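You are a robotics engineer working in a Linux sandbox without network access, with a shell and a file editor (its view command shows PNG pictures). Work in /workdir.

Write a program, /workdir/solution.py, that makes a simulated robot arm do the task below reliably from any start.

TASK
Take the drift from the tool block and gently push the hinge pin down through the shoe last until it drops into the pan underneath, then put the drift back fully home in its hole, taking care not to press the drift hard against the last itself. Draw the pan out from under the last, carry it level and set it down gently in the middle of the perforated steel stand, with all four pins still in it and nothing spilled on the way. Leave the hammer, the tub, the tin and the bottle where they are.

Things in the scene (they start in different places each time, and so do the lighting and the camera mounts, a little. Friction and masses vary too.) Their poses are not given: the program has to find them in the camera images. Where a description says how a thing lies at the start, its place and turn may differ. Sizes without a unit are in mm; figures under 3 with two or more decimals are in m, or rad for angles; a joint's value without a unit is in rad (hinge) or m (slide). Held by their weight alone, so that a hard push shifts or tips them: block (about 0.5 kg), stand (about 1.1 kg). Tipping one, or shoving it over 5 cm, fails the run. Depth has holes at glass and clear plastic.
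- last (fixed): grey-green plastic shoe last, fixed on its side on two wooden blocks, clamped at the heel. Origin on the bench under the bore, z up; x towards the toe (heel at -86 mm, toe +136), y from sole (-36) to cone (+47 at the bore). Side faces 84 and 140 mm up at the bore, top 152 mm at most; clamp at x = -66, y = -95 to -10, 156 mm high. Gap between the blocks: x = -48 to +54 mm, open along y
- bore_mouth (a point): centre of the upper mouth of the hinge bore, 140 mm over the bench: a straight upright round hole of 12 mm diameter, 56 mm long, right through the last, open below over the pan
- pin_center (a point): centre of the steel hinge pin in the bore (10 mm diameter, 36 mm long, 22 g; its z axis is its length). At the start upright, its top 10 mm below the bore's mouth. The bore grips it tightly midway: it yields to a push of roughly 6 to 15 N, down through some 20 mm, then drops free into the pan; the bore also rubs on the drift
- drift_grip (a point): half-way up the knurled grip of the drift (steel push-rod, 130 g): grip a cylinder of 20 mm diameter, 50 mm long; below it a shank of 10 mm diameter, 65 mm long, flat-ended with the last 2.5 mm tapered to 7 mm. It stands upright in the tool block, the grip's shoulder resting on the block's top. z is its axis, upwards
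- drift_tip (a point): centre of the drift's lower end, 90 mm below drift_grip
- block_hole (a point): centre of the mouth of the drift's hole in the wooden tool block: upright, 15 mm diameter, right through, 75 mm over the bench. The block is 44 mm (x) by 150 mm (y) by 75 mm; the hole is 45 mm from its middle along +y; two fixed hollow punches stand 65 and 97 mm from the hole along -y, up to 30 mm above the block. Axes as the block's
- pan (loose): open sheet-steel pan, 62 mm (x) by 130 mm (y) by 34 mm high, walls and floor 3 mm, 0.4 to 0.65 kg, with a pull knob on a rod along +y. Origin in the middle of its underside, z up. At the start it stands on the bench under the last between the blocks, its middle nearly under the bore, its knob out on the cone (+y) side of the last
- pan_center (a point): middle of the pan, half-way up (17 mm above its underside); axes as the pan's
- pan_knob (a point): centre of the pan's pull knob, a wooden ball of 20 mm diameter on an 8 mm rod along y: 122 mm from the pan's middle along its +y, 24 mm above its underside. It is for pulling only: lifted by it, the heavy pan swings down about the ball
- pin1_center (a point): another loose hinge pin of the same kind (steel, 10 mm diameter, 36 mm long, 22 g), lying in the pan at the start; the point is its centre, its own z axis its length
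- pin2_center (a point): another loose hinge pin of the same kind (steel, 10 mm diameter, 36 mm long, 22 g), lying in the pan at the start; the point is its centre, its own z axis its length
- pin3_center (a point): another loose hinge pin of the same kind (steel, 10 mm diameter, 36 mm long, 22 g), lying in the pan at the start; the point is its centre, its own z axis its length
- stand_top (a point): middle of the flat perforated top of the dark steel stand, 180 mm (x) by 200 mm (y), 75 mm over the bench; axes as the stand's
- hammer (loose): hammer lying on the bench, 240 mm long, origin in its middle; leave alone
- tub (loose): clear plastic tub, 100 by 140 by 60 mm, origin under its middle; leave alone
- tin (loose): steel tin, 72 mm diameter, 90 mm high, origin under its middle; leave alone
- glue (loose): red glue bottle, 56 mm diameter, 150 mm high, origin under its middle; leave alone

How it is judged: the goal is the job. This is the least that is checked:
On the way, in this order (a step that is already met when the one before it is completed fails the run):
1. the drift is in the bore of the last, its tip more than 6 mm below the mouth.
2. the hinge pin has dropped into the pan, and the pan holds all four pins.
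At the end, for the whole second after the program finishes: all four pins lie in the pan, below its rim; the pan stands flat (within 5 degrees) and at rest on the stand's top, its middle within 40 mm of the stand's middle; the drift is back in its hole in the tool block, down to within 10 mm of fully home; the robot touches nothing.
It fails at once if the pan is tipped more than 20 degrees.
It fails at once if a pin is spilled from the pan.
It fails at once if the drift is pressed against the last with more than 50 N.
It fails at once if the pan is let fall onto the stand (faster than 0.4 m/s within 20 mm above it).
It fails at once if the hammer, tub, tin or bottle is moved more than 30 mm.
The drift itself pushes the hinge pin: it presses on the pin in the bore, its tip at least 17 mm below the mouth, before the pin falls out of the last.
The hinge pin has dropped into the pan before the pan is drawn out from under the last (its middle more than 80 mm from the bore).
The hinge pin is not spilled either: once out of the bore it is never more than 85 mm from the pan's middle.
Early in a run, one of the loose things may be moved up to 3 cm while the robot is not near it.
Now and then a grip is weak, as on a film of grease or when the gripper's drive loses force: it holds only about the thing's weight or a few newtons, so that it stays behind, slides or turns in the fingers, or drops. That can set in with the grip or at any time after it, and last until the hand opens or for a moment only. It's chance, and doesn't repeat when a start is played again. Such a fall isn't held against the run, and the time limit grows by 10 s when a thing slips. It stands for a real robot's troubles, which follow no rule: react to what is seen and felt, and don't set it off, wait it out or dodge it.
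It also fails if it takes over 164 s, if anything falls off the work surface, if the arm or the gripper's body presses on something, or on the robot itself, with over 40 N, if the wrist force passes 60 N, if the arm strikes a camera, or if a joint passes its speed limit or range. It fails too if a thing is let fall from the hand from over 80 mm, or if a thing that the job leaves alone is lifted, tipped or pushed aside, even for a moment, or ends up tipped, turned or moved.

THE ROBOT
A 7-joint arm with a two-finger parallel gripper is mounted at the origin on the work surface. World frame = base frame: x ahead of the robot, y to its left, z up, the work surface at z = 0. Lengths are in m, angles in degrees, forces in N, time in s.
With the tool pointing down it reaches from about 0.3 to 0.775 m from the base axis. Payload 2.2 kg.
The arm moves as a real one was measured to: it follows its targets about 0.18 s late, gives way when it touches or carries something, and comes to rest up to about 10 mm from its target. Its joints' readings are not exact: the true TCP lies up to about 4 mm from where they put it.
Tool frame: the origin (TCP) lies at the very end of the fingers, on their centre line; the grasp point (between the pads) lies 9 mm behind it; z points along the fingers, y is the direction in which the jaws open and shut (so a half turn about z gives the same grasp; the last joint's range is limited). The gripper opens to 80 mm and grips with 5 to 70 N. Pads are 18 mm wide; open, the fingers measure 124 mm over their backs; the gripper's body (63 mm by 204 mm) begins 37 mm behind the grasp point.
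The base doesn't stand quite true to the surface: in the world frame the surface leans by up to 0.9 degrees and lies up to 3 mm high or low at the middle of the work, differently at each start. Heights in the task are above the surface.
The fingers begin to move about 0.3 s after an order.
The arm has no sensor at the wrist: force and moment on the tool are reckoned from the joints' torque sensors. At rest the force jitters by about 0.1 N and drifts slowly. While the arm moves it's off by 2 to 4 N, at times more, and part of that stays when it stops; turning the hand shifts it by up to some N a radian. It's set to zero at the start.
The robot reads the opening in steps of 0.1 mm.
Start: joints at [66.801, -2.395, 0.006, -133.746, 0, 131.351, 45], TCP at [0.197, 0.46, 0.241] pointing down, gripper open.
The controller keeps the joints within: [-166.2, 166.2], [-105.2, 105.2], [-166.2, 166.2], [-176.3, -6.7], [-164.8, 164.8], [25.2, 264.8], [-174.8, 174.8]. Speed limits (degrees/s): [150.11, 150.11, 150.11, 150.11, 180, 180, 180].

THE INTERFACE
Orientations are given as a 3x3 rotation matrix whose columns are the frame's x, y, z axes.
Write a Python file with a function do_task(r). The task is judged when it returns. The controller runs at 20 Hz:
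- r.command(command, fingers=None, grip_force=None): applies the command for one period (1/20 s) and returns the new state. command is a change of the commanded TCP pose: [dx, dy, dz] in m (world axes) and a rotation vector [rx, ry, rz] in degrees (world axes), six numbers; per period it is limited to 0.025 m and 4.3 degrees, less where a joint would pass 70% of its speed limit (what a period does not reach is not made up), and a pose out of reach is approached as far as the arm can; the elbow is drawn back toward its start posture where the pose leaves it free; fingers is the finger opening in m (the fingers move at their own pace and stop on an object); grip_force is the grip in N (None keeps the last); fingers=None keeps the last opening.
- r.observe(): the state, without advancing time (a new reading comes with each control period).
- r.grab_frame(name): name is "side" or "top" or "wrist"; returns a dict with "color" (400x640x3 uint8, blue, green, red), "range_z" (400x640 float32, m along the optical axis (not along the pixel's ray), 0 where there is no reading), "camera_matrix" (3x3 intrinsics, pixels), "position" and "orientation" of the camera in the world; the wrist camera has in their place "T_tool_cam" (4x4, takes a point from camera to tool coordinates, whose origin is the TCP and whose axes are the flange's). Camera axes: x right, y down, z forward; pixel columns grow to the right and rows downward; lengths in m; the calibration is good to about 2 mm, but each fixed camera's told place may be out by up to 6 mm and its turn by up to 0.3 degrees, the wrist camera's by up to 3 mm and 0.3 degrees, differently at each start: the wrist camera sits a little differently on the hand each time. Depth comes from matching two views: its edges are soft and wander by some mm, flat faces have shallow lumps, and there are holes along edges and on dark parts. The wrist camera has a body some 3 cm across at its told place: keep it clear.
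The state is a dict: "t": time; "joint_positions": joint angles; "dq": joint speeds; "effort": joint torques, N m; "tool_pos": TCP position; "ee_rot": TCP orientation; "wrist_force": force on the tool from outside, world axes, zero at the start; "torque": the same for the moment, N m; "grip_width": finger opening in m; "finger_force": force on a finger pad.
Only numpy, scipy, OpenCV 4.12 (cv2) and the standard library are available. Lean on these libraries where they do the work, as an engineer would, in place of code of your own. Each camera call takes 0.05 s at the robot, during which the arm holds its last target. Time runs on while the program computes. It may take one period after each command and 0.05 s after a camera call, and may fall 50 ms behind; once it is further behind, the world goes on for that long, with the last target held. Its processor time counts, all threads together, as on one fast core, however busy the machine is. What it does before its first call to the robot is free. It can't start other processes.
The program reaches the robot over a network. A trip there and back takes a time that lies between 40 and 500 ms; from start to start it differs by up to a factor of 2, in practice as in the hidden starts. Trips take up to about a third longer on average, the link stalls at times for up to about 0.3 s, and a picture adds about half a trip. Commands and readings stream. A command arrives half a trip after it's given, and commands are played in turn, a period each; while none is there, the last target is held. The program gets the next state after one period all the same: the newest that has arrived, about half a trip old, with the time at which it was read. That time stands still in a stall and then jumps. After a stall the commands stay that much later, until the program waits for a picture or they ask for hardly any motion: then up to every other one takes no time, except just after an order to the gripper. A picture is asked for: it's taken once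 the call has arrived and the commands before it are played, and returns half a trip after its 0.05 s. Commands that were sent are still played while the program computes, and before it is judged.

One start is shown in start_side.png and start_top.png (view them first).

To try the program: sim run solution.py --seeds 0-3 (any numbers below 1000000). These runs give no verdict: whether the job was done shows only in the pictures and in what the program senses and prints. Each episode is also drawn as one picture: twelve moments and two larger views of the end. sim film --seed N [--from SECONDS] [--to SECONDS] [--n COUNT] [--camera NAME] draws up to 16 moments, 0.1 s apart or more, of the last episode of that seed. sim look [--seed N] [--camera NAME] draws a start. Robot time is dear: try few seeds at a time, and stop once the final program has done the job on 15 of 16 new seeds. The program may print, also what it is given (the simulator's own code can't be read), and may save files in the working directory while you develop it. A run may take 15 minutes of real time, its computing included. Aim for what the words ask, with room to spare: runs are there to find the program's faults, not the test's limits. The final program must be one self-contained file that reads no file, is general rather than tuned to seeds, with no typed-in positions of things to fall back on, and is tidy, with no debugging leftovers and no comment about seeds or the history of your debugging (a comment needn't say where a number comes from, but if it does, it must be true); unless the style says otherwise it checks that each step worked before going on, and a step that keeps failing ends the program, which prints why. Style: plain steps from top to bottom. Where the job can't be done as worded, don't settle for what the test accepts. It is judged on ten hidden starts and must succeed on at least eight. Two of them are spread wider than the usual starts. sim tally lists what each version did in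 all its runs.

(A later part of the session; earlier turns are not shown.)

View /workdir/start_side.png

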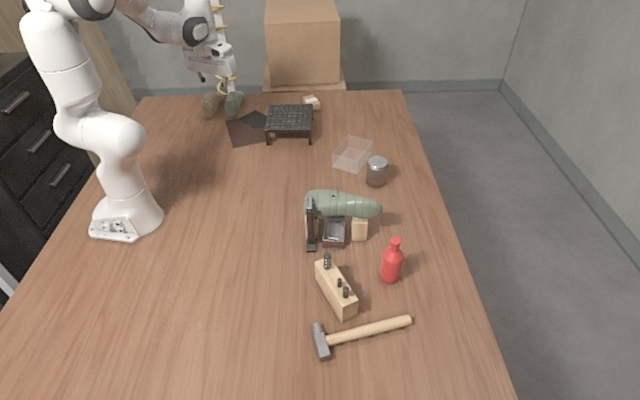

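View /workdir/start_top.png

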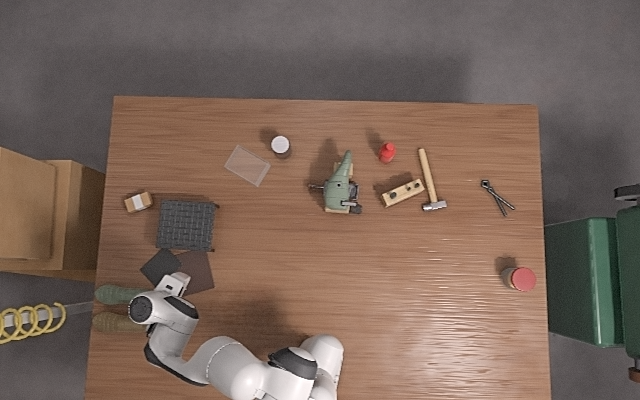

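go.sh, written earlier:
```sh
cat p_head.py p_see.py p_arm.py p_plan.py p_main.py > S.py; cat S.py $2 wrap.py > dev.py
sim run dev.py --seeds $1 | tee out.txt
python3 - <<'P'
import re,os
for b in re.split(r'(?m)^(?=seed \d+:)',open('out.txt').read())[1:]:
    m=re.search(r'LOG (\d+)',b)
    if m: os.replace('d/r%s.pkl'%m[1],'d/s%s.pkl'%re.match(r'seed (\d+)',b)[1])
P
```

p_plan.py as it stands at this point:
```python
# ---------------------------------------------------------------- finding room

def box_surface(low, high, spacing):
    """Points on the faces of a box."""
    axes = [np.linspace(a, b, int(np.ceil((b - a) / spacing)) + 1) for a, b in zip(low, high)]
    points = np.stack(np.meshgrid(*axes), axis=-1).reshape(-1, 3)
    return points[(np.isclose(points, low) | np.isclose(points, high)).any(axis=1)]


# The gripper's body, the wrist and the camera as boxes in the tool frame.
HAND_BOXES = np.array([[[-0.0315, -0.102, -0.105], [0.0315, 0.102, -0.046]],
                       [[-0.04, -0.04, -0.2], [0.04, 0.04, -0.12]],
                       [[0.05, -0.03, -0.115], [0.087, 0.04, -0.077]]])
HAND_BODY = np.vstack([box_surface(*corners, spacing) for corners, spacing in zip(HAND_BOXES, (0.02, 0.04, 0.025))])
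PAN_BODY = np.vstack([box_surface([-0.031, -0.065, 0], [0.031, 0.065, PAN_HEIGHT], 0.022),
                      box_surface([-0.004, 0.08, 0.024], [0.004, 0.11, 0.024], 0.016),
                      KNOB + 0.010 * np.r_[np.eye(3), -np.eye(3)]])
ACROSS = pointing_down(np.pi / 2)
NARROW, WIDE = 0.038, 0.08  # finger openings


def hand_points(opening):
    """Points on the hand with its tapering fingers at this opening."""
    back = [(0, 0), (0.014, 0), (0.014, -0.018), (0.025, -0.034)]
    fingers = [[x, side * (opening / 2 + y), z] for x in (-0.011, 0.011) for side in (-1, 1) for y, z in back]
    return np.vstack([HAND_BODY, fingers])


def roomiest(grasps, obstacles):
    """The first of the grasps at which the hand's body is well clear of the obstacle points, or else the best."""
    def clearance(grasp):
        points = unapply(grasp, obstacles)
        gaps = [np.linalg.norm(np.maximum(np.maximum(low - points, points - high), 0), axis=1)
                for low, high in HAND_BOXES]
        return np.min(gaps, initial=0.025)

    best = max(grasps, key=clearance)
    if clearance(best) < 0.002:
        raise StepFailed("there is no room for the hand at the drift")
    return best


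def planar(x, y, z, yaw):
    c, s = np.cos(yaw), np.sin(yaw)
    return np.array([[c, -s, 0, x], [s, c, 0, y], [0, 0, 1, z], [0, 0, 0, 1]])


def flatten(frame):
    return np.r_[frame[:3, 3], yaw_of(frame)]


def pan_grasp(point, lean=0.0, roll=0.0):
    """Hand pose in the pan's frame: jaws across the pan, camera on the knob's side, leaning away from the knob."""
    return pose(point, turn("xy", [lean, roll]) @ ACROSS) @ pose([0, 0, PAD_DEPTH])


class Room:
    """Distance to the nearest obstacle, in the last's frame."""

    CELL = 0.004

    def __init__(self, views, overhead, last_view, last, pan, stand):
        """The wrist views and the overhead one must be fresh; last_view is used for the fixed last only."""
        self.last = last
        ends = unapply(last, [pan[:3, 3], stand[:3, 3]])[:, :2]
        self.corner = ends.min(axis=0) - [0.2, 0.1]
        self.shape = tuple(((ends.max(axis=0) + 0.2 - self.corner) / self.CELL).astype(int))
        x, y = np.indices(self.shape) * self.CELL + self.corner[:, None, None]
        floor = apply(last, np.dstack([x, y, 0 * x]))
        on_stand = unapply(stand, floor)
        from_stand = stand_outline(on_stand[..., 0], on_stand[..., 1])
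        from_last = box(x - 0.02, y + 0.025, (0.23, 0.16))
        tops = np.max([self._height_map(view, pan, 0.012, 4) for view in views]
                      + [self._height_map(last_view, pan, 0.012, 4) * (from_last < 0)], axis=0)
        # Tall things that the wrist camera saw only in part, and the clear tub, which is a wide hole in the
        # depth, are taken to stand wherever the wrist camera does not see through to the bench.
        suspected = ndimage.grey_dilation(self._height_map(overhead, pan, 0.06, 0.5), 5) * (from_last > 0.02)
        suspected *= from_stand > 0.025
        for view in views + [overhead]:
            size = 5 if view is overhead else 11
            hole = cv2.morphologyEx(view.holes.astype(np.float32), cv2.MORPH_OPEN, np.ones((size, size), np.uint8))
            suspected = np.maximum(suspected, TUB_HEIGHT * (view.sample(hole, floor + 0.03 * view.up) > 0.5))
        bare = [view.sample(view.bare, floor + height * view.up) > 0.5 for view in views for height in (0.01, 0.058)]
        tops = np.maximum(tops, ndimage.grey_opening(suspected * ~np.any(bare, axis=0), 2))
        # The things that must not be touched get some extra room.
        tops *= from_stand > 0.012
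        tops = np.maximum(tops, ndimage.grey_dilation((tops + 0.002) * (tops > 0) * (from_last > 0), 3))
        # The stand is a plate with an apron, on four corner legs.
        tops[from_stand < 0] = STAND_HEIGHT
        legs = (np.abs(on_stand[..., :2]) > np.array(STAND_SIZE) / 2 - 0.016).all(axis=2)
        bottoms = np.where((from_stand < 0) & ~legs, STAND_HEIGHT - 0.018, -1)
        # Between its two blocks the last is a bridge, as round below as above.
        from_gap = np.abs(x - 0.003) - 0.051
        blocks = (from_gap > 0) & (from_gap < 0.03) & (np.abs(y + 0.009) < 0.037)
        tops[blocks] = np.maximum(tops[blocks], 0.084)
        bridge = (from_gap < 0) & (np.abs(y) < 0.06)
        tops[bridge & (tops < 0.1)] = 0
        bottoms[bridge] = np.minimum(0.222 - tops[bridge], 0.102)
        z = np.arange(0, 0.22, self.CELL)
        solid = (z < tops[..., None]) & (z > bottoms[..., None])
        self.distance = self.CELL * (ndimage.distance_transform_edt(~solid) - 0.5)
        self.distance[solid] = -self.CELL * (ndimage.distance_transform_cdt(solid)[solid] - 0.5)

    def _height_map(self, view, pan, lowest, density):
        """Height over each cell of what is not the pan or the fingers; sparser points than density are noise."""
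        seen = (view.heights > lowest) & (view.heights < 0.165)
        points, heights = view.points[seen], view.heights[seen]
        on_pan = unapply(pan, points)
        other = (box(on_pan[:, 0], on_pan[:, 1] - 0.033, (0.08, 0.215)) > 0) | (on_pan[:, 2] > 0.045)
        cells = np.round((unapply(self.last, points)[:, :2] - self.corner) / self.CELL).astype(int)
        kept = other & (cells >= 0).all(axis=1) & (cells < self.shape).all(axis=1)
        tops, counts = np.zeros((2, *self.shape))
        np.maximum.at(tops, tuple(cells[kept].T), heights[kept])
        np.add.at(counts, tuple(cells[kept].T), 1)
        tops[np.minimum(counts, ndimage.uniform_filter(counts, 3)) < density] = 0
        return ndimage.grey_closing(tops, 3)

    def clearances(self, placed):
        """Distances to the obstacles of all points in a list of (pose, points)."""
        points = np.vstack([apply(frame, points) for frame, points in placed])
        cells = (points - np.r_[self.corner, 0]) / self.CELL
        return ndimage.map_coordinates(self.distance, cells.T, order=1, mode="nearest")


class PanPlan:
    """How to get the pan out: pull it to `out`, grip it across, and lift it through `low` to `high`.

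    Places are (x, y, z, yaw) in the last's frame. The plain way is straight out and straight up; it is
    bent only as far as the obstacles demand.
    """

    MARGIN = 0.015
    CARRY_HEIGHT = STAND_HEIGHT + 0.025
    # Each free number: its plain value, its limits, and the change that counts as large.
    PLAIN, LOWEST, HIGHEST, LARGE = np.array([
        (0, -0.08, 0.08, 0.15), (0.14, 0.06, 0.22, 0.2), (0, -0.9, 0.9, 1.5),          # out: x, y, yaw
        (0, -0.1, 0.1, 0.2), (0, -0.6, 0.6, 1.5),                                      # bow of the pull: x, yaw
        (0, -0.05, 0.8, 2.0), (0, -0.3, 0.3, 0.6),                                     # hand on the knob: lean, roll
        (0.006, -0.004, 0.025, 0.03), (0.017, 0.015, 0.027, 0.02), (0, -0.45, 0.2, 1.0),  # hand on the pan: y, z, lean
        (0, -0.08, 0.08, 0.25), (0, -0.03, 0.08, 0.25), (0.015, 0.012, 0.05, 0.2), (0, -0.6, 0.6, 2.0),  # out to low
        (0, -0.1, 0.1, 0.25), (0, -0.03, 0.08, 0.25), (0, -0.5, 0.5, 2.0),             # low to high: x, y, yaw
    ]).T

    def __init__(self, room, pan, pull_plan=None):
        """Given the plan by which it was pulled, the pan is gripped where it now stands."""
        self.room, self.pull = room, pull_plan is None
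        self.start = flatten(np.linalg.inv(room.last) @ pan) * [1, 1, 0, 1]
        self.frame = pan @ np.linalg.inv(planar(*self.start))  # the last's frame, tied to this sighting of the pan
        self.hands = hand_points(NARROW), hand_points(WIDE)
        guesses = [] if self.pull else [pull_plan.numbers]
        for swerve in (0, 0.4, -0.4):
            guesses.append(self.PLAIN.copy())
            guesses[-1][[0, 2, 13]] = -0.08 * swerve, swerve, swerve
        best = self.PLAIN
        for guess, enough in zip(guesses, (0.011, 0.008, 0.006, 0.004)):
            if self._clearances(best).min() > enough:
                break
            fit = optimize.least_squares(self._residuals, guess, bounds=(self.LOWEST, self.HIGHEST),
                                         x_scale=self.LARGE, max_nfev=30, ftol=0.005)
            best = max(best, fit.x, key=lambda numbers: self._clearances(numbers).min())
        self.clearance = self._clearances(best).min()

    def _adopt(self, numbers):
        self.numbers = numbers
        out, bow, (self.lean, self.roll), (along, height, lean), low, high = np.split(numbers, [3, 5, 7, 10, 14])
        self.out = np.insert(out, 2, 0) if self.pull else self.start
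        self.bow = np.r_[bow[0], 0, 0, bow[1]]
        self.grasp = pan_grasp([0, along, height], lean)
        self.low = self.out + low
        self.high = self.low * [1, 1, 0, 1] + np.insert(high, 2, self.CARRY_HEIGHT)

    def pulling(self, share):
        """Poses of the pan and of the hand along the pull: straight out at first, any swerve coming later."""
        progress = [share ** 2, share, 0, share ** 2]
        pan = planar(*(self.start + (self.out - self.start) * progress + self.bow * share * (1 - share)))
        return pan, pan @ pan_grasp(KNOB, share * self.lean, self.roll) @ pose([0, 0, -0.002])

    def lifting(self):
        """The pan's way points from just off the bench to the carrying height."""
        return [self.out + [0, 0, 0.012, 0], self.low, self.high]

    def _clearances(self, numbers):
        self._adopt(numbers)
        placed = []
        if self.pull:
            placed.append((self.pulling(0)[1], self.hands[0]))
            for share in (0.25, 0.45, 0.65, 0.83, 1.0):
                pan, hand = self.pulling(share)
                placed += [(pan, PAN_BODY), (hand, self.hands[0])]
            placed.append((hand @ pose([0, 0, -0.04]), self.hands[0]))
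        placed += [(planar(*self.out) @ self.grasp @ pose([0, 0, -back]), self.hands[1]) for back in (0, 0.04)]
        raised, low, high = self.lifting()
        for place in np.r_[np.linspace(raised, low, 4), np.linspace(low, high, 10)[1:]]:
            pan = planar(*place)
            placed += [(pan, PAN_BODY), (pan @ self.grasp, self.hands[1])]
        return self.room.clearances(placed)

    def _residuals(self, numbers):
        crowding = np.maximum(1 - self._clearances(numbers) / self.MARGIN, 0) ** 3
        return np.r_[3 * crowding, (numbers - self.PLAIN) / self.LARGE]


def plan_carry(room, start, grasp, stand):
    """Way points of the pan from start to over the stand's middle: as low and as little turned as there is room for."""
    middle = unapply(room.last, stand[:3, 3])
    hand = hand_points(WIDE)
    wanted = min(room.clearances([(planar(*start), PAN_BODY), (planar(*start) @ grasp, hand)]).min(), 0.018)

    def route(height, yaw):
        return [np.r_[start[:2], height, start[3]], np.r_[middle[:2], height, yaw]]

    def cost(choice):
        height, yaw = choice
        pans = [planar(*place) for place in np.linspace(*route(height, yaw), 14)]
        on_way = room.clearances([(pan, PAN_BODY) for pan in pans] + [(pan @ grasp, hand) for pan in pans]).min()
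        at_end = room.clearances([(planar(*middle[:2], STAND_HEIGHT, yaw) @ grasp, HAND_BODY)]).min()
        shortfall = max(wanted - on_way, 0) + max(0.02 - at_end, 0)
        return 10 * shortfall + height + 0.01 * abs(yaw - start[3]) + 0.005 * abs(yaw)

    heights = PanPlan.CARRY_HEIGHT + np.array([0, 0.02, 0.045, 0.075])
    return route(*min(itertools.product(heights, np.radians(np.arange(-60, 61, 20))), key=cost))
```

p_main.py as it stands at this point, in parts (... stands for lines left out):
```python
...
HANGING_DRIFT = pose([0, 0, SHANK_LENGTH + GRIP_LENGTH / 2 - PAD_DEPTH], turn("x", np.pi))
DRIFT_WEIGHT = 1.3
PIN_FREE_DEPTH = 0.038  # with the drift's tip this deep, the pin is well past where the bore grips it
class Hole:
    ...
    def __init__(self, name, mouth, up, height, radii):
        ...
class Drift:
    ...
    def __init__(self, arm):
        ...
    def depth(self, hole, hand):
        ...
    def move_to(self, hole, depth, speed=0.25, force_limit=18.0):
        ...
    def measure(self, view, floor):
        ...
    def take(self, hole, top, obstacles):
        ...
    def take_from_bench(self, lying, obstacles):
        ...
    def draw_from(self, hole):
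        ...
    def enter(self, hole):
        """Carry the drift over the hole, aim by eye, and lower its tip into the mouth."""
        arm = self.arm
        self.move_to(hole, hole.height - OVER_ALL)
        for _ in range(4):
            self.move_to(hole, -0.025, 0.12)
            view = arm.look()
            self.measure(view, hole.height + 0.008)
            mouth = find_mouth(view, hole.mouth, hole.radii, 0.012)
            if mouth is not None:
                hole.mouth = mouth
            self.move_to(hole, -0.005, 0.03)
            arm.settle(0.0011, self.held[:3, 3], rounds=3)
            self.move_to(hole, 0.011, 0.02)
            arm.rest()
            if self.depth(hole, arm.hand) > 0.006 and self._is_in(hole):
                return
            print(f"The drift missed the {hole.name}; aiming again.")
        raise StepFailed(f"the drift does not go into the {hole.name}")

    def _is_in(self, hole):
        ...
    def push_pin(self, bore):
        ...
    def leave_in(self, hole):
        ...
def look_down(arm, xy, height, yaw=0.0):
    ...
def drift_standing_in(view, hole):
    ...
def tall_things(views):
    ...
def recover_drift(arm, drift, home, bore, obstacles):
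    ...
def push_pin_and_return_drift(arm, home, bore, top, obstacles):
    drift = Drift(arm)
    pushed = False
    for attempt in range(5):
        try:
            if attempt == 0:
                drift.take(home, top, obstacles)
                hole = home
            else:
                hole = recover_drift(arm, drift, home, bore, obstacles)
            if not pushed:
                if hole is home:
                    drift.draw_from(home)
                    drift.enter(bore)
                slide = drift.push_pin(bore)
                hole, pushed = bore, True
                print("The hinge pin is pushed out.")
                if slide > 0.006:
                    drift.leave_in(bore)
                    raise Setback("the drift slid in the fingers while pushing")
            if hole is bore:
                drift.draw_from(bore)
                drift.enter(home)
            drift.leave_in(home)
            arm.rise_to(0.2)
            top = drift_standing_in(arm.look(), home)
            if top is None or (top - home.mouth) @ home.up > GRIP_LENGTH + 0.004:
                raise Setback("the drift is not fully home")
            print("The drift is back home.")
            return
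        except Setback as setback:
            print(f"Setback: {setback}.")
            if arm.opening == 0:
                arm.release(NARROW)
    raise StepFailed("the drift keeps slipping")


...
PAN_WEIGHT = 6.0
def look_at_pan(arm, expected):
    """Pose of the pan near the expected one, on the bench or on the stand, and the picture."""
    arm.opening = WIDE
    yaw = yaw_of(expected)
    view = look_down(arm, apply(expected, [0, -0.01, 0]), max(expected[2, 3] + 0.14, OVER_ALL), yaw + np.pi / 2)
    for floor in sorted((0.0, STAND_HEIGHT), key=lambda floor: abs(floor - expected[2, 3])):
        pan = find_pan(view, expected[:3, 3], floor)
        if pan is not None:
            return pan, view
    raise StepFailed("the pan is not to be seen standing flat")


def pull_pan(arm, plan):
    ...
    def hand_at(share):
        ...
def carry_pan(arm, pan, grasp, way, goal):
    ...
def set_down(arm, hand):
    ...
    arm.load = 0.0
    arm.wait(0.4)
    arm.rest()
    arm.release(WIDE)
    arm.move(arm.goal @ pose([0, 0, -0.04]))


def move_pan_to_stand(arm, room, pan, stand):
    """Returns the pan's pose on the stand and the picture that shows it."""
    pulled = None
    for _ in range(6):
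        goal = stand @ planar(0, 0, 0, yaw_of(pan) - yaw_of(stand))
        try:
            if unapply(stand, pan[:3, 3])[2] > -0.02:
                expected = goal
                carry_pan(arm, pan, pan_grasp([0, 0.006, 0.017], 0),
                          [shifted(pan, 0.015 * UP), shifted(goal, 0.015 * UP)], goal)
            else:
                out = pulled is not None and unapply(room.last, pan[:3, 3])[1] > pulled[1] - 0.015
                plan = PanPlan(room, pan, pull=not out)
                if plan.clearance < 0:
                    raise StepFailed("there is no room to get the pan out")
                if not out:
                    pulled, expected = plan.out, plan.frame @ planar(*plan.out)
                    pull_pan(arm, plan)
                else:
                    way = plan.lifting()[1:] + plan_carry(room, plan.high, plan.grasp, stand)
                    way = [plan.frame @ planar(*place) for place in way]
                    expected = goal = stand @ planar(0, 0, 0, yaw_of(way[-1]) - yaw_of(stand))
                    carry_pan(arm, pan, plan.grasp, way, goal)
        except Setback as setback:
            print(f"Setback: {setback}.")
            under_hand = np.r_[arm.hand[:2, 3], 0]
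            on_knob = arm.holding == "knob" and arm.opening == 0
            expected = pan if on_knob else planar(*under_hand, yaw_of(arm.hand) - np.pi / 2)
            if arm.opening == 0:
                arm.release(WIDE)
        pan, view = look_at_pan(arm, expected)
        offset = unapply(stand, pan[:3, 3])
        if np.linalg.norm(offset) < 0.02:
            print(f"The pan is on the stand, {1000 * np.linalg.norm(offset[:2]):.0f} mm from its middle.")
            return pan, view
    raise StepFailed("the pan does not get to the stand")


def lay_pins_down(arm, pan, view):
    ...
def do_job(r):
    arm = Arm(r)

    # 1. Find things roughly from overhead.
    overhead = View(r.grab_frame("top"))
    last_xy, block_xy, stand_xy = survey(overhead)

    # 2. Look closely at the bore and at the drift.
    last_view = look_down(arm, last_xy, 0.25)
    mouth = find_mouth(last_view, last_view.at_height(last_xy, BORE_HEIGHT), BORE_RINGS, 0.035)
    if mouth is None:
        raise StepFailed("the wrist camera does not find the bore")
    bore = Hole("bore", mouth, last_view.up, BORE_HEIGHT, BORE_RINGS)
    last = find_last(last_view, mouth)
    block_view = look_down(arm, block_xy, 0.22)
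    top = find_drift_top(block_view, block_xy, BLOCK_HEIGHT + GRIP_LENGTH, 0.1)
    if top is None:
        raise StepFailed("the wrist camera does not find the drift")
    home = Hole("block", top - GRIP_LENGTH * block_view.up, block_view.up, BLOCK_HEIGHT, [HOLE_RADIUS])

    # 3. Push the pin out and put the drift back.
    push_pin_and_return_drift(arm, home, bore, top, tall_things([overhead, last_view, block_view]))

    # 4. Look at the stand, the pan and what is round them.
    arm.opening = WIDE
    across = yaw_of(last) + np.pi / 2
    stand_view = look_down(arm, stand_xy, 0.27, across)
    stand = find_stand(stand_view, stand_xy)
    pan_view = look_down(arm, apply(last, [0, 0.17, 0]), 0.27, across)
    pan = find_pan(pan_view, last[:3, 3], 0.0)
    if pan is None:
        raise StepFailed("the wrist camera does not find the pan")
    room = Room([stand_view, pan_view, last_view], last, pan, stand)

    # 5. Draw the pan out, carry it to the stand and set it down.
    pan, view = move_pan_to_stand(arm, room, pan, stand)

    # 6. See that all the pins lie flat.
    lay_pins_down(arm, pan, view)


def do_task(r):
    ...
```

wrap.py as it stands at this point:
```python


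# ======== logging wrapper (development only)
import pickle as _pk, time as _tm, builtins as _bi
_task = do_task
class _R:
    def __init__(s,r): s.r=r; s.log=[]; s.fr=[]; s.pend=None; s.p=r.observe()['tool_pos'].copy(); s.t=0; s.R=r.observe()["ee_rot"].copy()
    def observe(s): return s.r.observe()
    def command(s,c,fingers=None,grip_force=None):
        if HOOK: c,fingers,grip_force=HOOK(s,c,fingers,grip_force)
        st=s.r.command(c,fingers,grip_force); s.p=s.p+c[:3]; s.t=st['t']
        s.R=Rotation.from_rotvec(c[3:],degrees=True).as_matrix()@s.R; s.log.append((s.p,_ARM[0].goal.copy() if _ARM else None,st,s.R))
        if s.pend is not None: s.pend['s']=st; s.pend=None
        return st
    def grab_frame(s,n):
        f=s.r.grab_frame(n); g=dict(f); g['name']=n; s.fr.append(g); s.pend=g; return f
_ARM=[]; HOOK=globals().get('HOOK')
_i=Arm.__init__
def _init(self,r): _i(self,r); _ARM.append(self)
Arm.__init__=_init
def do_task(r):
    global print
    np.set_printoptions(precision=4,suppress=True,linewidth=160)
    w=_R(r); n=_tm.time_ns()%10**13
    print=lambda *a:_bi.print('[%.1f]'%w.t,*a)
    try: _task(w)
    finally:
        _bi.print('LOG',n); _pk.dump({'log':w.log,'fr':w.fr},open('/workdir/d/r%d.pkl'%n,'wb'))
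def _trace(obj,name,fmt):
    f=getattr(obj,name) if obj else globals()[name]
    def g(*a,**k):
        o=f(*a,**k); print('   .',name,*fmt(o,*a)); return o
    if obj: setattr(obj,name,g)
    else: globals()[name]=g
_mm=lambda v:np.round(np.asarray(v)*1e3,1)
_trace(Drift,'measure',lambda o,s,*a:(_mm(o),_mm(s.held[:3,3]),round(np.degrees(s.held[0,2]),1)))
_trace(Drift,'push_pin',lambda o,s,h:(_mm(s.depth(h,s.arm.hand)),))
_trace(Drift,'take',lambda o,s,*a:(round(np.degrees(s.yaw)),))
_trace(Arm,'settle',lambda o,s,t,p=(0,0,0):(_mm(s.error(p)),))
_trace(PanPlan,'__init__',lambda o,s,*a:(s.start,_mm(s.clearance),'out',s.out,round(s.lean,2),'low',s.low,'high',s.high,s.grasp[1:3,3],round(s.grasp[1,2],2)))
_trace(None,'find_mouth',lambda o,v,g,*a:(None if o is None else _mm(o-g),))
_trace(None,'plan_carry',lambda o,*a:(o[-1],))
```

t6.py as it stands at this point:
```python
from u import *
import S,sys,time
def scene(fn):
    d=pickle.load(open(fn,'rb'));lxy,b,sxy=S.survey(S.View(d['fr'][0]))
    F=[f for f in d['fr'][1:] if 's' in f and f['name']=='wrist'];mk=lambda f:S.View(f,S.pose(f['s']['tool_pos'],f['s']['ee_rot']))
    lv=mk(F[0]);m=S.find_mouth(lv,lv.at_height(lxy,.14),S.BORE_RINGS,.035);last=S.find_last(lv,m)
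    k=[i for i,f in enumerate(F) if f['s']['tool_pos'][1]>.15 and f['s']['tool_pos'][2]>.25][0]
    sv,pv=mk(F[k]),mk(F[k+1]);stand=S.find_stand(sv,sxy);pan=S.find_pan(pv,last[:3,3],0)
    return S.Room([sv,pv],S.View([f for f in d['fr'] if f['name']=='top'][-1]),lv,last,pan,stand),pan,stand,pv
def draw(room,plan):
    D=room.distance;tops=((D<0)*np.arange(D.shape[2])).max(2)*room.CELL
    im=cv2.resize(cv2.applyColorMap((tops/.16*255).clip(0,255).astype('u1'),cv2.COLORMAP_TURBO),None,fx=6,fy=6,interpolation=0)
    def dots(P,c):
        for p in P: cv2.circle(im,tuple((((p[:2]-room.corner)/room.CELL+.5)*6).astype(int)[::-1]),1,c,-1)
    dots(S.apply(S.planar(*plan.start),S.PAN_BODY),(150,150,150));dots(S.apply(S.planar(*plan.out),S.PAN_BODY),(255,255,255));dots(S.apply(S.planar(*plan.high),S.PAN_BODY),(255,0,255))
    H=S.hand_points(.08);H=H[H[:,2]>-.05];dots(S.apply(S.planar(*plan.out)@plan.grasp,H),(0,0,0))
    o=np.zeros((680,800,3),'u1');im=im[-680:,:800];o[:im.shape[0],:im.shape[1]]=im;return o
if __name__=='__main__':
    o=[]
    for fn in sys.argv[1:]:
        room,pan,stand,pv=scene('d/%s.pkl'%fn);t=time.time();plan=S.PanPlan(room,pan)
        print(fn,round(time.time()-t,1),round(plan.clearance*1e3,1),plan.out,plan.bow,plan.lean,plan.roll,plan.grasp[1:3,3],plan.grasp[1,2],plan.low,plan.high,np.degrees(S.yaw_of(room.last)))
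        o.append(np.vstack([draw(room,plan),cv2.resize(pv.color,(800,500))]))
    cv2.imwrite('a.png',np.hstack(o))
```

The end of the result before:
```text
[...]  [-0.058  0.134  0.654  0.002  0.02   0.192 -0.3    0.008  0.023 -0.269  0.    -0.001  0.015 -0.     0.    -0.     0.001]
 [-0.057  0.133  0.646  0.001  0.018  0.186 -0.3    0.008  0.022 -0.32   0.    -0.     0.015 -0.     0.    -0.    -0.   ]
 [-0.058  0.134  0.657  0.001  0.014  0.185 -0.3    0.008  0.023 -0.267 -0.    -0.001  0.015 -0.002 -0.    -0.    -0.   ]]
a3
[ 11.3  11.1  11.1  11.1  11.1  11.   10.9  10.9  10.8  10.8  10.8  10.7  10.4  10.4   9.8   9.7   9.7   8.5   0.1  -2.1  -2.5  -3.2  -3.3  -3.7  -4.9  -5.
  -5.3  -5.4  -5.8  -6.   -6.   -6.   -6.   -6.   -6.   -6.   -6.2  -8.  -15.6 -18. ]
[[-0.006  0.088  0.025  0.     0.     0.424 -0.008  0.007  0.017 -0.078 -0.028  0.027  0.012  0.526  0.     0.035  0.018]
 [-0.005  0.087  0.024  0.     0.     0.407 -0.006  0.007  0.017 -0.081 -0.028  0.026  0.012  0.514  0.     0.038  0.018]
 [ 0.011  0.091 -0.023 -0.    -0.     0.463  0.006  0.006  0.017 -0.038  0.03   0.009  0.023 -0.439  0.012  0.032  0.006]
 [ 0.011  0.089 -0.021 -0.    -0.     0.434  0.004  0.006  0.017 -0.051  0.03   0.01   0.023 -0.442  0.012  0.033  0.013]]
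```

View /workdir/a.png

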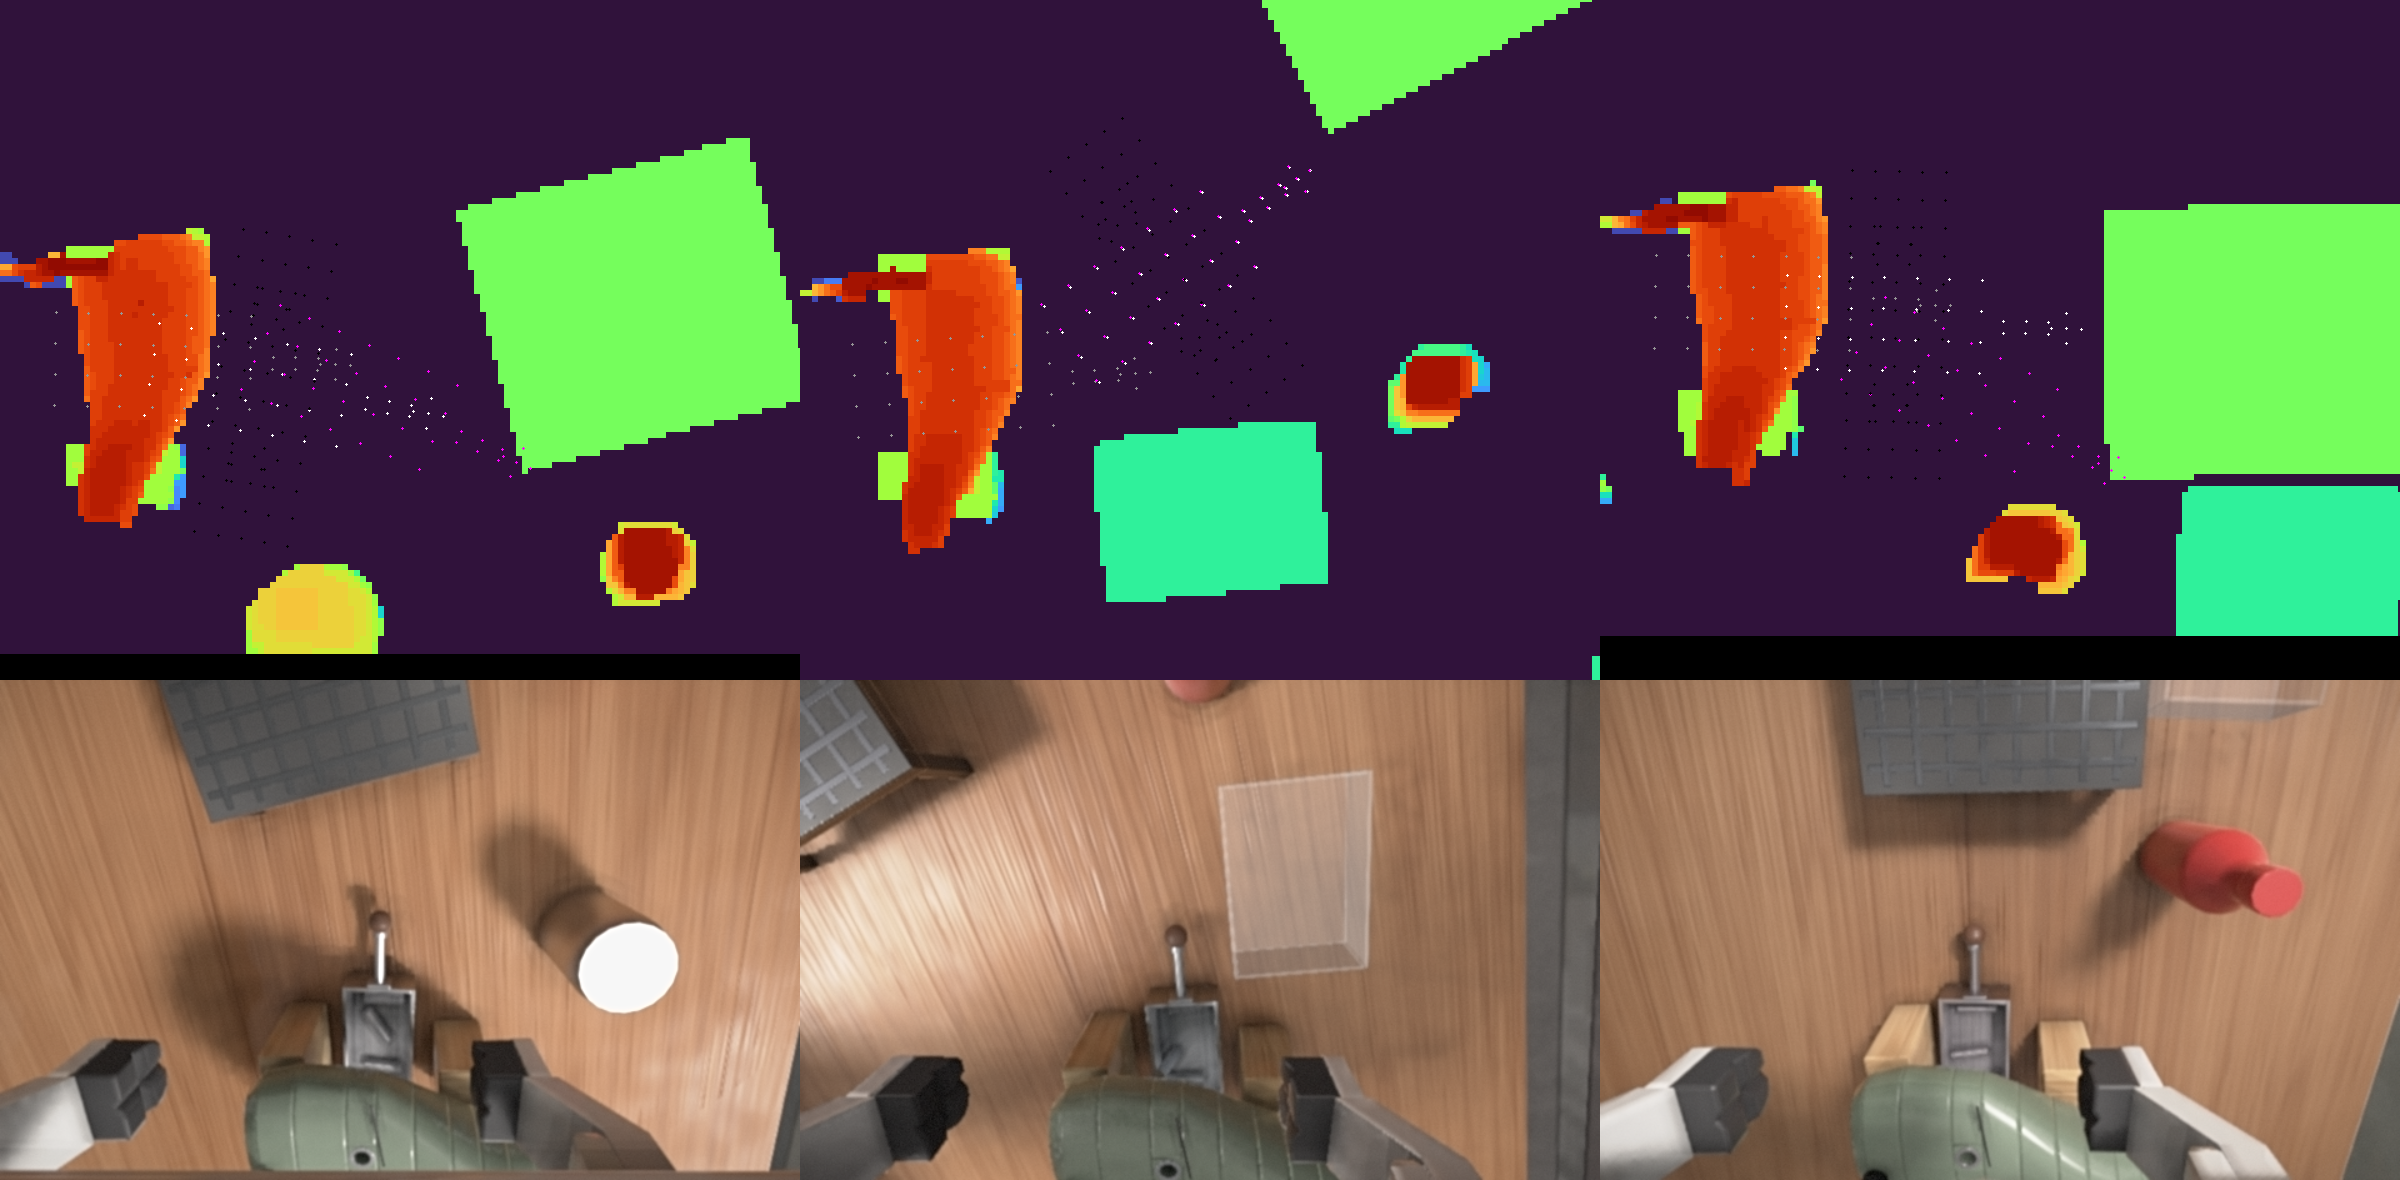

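```bash
cd /workdir; python3 - <<'E'
p=open('p_plan.py').read()
p=p.replace("[[-0.04, -0.04, -0.2], [0.04, 0.04, -0.12]]","[[-0.042, -0.042, -0.25], [0.042, 0.042, -0.12]]").replace("(0.02, 0.04, 0.025)","(0.02, 0.045, 0.025)")
i=p.index("    # Each free number");j=p.index("    def _adopt")
p=p[:i]+'''    # Each free number: its plain value, its limits, and the change that counts as large.
    PLAIN, LOWEST, HIGHEST, LARGE = np.array([
        (0, -0.08, 0.08, 0.15), (0.14, 0.06, 0.22, 0.2), (0, -0.9, 0.9, 1.5),  # out: x, y, yaw
        (0, -0.05, 0.7, 1.0), (0, -0.05, 0.7, 2.0), (0, -0.3, 0.3, 0.6),  # hand on the knob: first and last lean, roll
        (0.006, -0.004, 0.025, 0.03), (0.017, 0.015, 0.027, 0.02), (0, -0.45, 0.2, 1.0),  # hand on the pan: y, z, lean
        (0, -0.08, 0.08, 0.25), (0, -0.03, 0.08, 0.25), (0.015, 0.012, 0.05, 0.2), (0, -0.6, 0.6, 2.0),  # out to low
        (0, -0.1, 0.1, 0.25), (0, -0.03, 0.08, 0.25), (0, -0.5, 0.5, 2.0),  # low to high: x, y, yaw
    ]).T

    def __init__(self, room, pan, pulled_by=None):
        """Given the plan by which it was pulled, the pan is gripped where it now stands."""
        self.room, self.pull = room, pulled_by is None
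        self.start = flatten(np.linalg.inv(room.last) @ pan) * [1, 1, 0, 1]
        self.frame = pan @ np.linalg.inv(planar(*self.start))  # the last's frame, tied to this sighting of the pan
        self.hands = hand_points(NARROW), hand_points(WIDE)
        best, enough = self.PLAIN, 0.011
        for guess in self._guesses(pulled_by):
            if self._clearances(best).min() > enough:
                break
            fit = optimize.least_squares(self._residuals, guess, bounds=(self.LOWEST, self.HIGHEST),
                                         x_scale=self.LARGE, max_nfev=30, ftol=0.005)
            best = max(best, fit.x, key=lambda numbers: self._clearances(numbers).min())
            enough *= 0.8
        self.clearance = self._clearances(best).min()
        self._adopt(best)

    def _guesses(self, pulled_by):
        """Starting points for the search: long and short pulls, straight or swerving to either side."""
        if pulled_by:
            yield pulled_by.numbers
        for (length, lean), swerve in itertools.product([(0.14, 0), (0.09, 0.5)], (0, 0.4, -0.4)):
            guess = self.PLAIN.copy()
            guess[[0, 1, 2, 4]] = -0.08 * swerve * (lean == 0), length, swerve * (lean == 0), lean
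            guess[[9, 10, 12, 14]] = -0.04 * swerve, 0.05 * lean, swerve, 0.06 * lean
            yield guess

'''+p[j:]
p=p.replace("out, bow, (self.lean, self.roll), (along, height, lean), low, high = np.split(numbers, [3, 5, 7, 10, 14])","out, self.leans, (self.roll, along, height, lean), low, high = np.split(numbers, [3, 5, 9, 13])")
p=p.replace("        self.bow = np.r_[bow[0], 0, 0, bow[1]]\n","")
p=p.replace('''        progress = [share ** 2, share, 0, share ** 2]
        pan = planar(*(self.start + (self.out - self.start) * progress + self.bow * share * (1 - share)))
        return pan, pan @ pan_grasp(KNOB, share * self.lean, self.roll) @ pose([0, 0, -0.002])''','''        pan = planar(*(self.start + (self.out - self.start) * [share ** 2, share, 0, share ** 2]))
        return pan, pan @ pan_grasp(KNOB, np.interp(share, [0, 1], self.leans), self.roll) @ pose([0, 0, -0.002])''')
i=p.index("    def _clearances");j=p.index("    def _residuals")
p=p[:i]+'''    def _clearances(self, numbers):
        def coming_and_going(hand, points):
            near = hand @ pose([0, 0, -0.04])
            return [(hand, points), (near, points), (shifted(near, 0.035 * UP), points)]

        self._adopt(numbers)
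        narrow, wide = self.hands
        placed, over_bench = coming_and_going(planar(*self.out) @ self.grasp, wide), []
        if self.pull:
            pulling = [self.pulling(share) for share in (0, 0.25, 0.45, 0.65, 0.83, 1.0)]
            placed += [(pan, PAN_BODY) for pan, _ in pulling[1:]] + [(hand, narrow) for _, hand in pulling[1:-1]]
            for _, hand in pulling[0], pulling[-1]:
                placed += coming_and_going(hand, narrow)
                over_bench.append(apply(hand, HAND_BODY)[:, 2].min())
        raised, low, high = self.lifting()
        for place in np.r_[np.linspace(raised, low, 4), np.linspace(low, high, 10)[1:]]:
            pan = planar(*place)
            placed += [(pan, PAN_BODY), (pan @ self.grasp, wide)]
        return np.r_[self.room.clearances(placed), over_bench]

'''+p[j:]
open('p_plan.py','w').write(p)

m=open('p_main.py').read()
m=m.replace('''            mouth = find_mouth(view, hole.mouth, hole.radii, 0.012)
            if mouth is not None:
                hole.mouth = mouth
''','''            for search in (0.012, 0.045):
                mouth = find_mouth(view, hole.mouth, hole.radii, search)
                if mouth is not None:
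                    hole.mouth = mouth
                    break
''')
i=m.index("def move_pan_to_stand");j=m.index("        except Setback as setback:",i)
m=m[:i]+'''def next_plan(room, pan, pulled_by):
    """A plan to lift the pan if it has come out far enough for that, or else a plan to pull it."""
    plans = []
    if pulled_by and unapply(room.last, pan[:3, 3])[1] > pulled_by.out[1] - 0.015:
        plans.append(PanPlan(room, pan, pulled_by))
    if not plans or plans[0].clearance < min(0.002, pulled_by.clearance - 0.003):
        plans.append(PanPlan(room, pan))
    best = max(plans, key=lambda plan: plan.clearance)
    if best.clearance < -0.003:
        raise StepFailed("there is no room to get the pan out")
    return best


def move_pan_to_stand(arm, room, pan, stand):
    """Returns the pan's pose on the stand and the picture that shows it."""
    def on_stand(frame):
        return stand @ planar(0, 0, 0, yaw_of(frame) - yaw_of(stand))

    pulled_by = None
    for _ in range(6):
        try:
            if unapply(stand, pan[:3, 3])[2] > -0.02:  # on the stand, but off its middle
                expected = on_stand(pan)
                way = [shifted(pan, 0.015 * UP), shifted(expected, 0.015 * UP)]
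                carry_pan(arm, pan, pan_grasp([0, 0.006, 0.017]), way, expected)
            elif (plan := next_plan(room, pan, pulled_by)).pull:
                pulled_by, expected = plan, plan.frame @ planar(*plan.out)
                pull_pan(arm, plan)
            else:
                places = plan.lifting() + plan_carry(room, plan.high, plan.grasp, stand)
                way = [plan.frame @ planar(*place) for place in places]
                expected = on_stand(way[-1])
                carry_pan(arm, pan, plan.grasp, way, expected)
'''+m[j:]
m=m.replace('''    arm.opening = WIDE
    across''','''    overhead = View(r.grab_frame("top"))
    arm.opening = WIDE
    across''').replace("Room([stand_view, pan_view, last_view], last,","Room([stand_view, pan_view], overhead, last_view, last,")
m=m.replace("look_down(arm, stand_xy, 0.27, across)","look_down(arm, stand_xy + 0.015 * last[:2, 1], 0.28, across)")
open('p_main.py','w').write(m)
E
sed -i 's/round(s.lean,2)/s.leans,round(s.roll,2)/' wrap.py; sed -i 's/plan.bow,plan.lean,/plan.leans,/' t6.py
cat p_head.py p_see.py p_arm.py p_plan.py p_main.py > S.py; python3 t6.py a28 a18 a3;  bash go.sh 28,18,27,15 | grep -v -E "measure|drawn"
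```

```text
a28 1.2 9.5 [ 0.0147  0.0646  0.     -0.0447] [-0.0016  0.3136] -0.10741002789203256 [0.0129 0.0092] -0.3250834485496358 [ 0.0094  0.1046  0.0226 -0.242 ] [ 0.0212  0.1471  0.1    -0.4573] -5.996141635323038
a18 2.8 6.4 [-0.0579  0.1341  0.      0.6596] [0.1125 0.201 ] -0.2999999008121508 [0.0052 0.0148] -0.2654343488289613 [-0.0585  0.1332  0.015   0.6562] [-0.0585  0.1336  0.1     0.6563] -14.001959300019857
a3 1.1 10.4 [ 0.0091  0.0896  0.     -0.0317] [0.     0.4527] 0.006677614900904708 [0.0056 0.0083] -0.059659410855583 [ 0.0403  0.0958  0.012  -0.4574] [ 0.0519  0.1327  0.1    -0.4717] 0.000995242695580216
seed 28: ran (79.53 s, 10.41 s of it while the program computed)
  peaks (forces smoothed over 0.04 s; joint_speed as a share of its limit): {'wrist_N': 6.56, 'joint_speed': 0.42}
  printed:
    [5.3]    . find_mouth [ 8.6 -1.2 -0. ]
    [12.5]    . settle [-1.3  1.1 -0.6]
    [13.7]    . take 0
    [20.0]    . find_mouth [0.5 0.5 0.5]
    [24.7]    . settle [ 0.2  1.4 -0.3]
    [31.1]    . push_pin 45.1
    [31.1] The hinge pin is pushed out.
    [37.0]    . find_mouth [0.3 0.2 0.9]
    [41.6]    . settle [ 0.  -0.  -0.9]
    [49.2] The drift is back home.
    [56.5]    . __init__ [-0.0012  0.0145  0.     -0.021 ] 9.5 out [ 0.0088  0.0911  0.     -0.0106] [0.0007 0.5498] 0.12 low [ 0.0107  0.098   0.0147 -0.1588] high [ 0.0386  0.1392  0.1    -0.3355] [0.0047 0.0097] -0.05
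    [64.3]    . settle [-1.2  0.  -0.5]
    [68.6]    . settle [-1.2  2.6 -3.2]
    [73.0]    . __init__ [0.007  0.0837 0.     3.1067] -19.6 out [0.007  0.0837 0.     3.1067] [ 0. -0.] 0.0 low [0.0411 0.1637 0.0409 2.8385] high [0.0655 0.1785 0.1    3.3381] [-0.0022  0.0146] 0.2
    [73.0]    . __init__ [0.007  0.0837 0.     3.1067] -19.6 out [-0.0129  0.06    0.     -0.0431] [-0.05 -0.05] 0.05 low [ 0.0186  0.0965  0.0184 -0.1122] high [ 0.006   0.1558  0.1    -0.5872] [0.0156 0.0102] -0.28
    [73.0] Stopped: there is no room to get the pan out.
    LOG 9787004567339
seed 18: ran (111.98 s, 8.3 s of it while the program computed)
  peaks (forces smoothed over 0.04 s; joint_speed as a share of its limit): {'wrist_N': 7.24, 'joint_speed': 0.62}
  printed:
    [6.2]    . find_mouth [ 2.9 -5.4 -0.3]
    [15.5]    . settle [-0.1 -0.3 -1.5]
    [16.9]    . take 0
    [23.7]    . find_mouth [ 0.4 -1.2  0.5]
    [28.0]    . settle [ 0.1  0.3 -0.2]
    [35.0]    . push_pin 45.5
    [35.0] The hinge pin is pushed out.
    [41.5]    . find_mouth [0.  0.8 0.9]
    [46.8]    . settle [-0.6 -0.8 -1. ]
    [55.4] The drift is back home.
    [63.6]    . __init__ [0.0087 0.0025 0.     0.063 ] 6.1 out [-0.0636  0.1364  0.      0.7308] [0.1868 0.2209] -0.3 low [-0.0636  0.1364  0.015   0.7308] high [-0.0636  0.1364  0.1     0.7308] [0.0075 0.0082] -0.12
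    [70.6]    . settle [ 0.1  0.4 -0.4]
    [76.4]    . settle [-3.1  3.  -3.6]
    [81.2]    . __init__ [-0.046   0.1438  0.      0.8448] 9.6 out [-0.046   0.1438  0.      0.8448] [0. 0.] 0.0 low [-0.046   0.1438  0.015   0.8448] high [-0.046   0.1438  0.1     0.8448] [0.0088 0.0109] -0.39
    [81.2]    . plan_carry [-0.2867  0.3024  0.1     0.6981]
    [86.8]    . settle [ 0.7 -0.6  0.7]
    [90.0]    . settle [-0.4  0.3 -3.3]
    [102.5] The pan is on the stand, 7 mm from its middle.
    [105.2]    . settle [-2.3  1.7  1.3]
    [109.8] The pins lie below the rim and cover the area of 3.8 pins.
    [109.8] Done.
    LOG 9786984779673
seed 27: stopped at 105.07 s: the arm or the gripper's body pressed on something with over 40 N (gripper body/arm wrist3 on pan_c3) (105.07 s, 5.53 s of it while the program computed)
  peaks (forces smoothed over 0.04 s; joint_speed as a share of its limit): {'wrist_N': 23.34, 'joint_speed': 0.63}
  printed:
    [6.2]    . find_mouth [ 3.2  9.9 -0.1]
    [14.9]    . settle [ 0.1 -0.1 -1.4]
    [16.4]    . take -30
    [18.7] Setback: the drift slipped out of the fingers.
    [28.0]    . settle [-0.   1.1 -0.8]
    [29.6]    . take -30
    [35.7]    . find_mouth [ 0.3 -0.4  2.7]
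    [41.3]    . settle [-0.3  0.8 -0.2]
    [48.2]    . push_pin 42.9
    [48.2] The hinge pin is pushed out.
    [53.8]    . find_mouth [-2.  -1.3  1.4]
    [57.7]    . settle [-0.5 -0.8 -0.2]
    [66.0] The drift is back home.
    [74.4]    . __init__ [ 0.0081  0.012   0.     -0.021 ] 11.4 out [-0.0048  0.1285  0.      0.0042] [0.001  0.1182] -0.11 low [-0.0048  0.1313  0.015   0.0003] high [-0.0048  0.1333  0.1    -0.0025] [0.006 0.008] 0.0
    [79.1]    . settle [-0.5 -0.5 -0.1]
    [85.6]    . settle [-0.2  0.5 -1.4]
    [90.2]    . __init__ [-0.0071  0.1285  0.      3.1067] 6.5 out [-0.0071  0.1285  0.      3.1067] [0. 0.] 0.0 low [0.0066 0.16   0.012  3.3021] high [0.0169 0.1805 0.1    3.4288] [-0.0022  0.0062] 0.2
    [90.2]    . plan_carry [-0.2639  0.4206  0.1     1.0472]
    [103.7]    . settle [ -9.    3.8 -19.3]
    LOG 9786983792117
seed 15: stopped at 94.29 s: the arm or the gripper's body pressed on something with over 40 N (94.29 s, 5.97 s of it while the program computed)
  peaks (forces smoothed over 0.04 s; joint_speed as a share of its limit): {'wrist_N': 42.54, 'joint_speed': 0.68}
  printed:
    [6.3]    . find_mouth [ 4.1 -1.2 -0.2]
    [14.3]    . settle [-0.5  0.6 -2.4]
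    [15.7]    . take -60
    [21.8]    . find_mouth [ 2.1 -1.4 -0.1]
    [24.6]    . settle [-0.6  0.3 -0.7]
    [31.4]    . push_pin 46.4
    [31.4] The hinge pin is pushed out.
    [37.2]    . find_mouth [ 0.6 -1.2 -0.1]
    [41.1]    . settle [-0.4 -0.6 -0.9]
    [49.2] The drift is back home.
    [58.8]    . __init__ [-0.0012  0.0102  0.     -0.0139] 14.2 out [0.   0.14 0.   0.  ] [0. 0.] 0.0 low [0.    0.14  0.015 0.   ] high [0.   0.14 0.1  0.  ] [0.006 0.008] -0.0
    [63.5]    . settle [-0.4 -0.2  0.4]
    [69.0]    . settle [-1.9  4.  -2.5]
    [73.7]    . __init__ [-0.0009  0.1364  0.     -3.1416] 11.2 out [-0.0009  0.1364  0.     -3.1416] [0. 0.] 0.0 low [ 0.0103  0.1618  0.0125 -3.0073] high [ 0.0178  0.1787  0.1    -2.9177] [0.003  0.0081] 0.2
    [73.7]    . plan_carry [ 0.0826  0.5828  0.1    -1.0472]
    [84.3]    . settle [-1.5 -0.2 -1.1]
    [85.5] Setback: the fingers closed to 72 mm on the pan.
    [89.2]    . __init__ [ 0.0062  0.1425  0.     -0.0147] 25.8 out [ 0.0062  0.1425  0.     -0.0147] [0. 0.] 0.0 low [ 0.0062  0.1425  0.015  -0.0147] high [ 0.0062  0.1425  0.1    -0.0147] [0.006 0.008] -0.0
    [89.2]    . plan_carry [0.0826 0.5828 0.1    0.    ]
    LOG 9787530491320
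4 run
```

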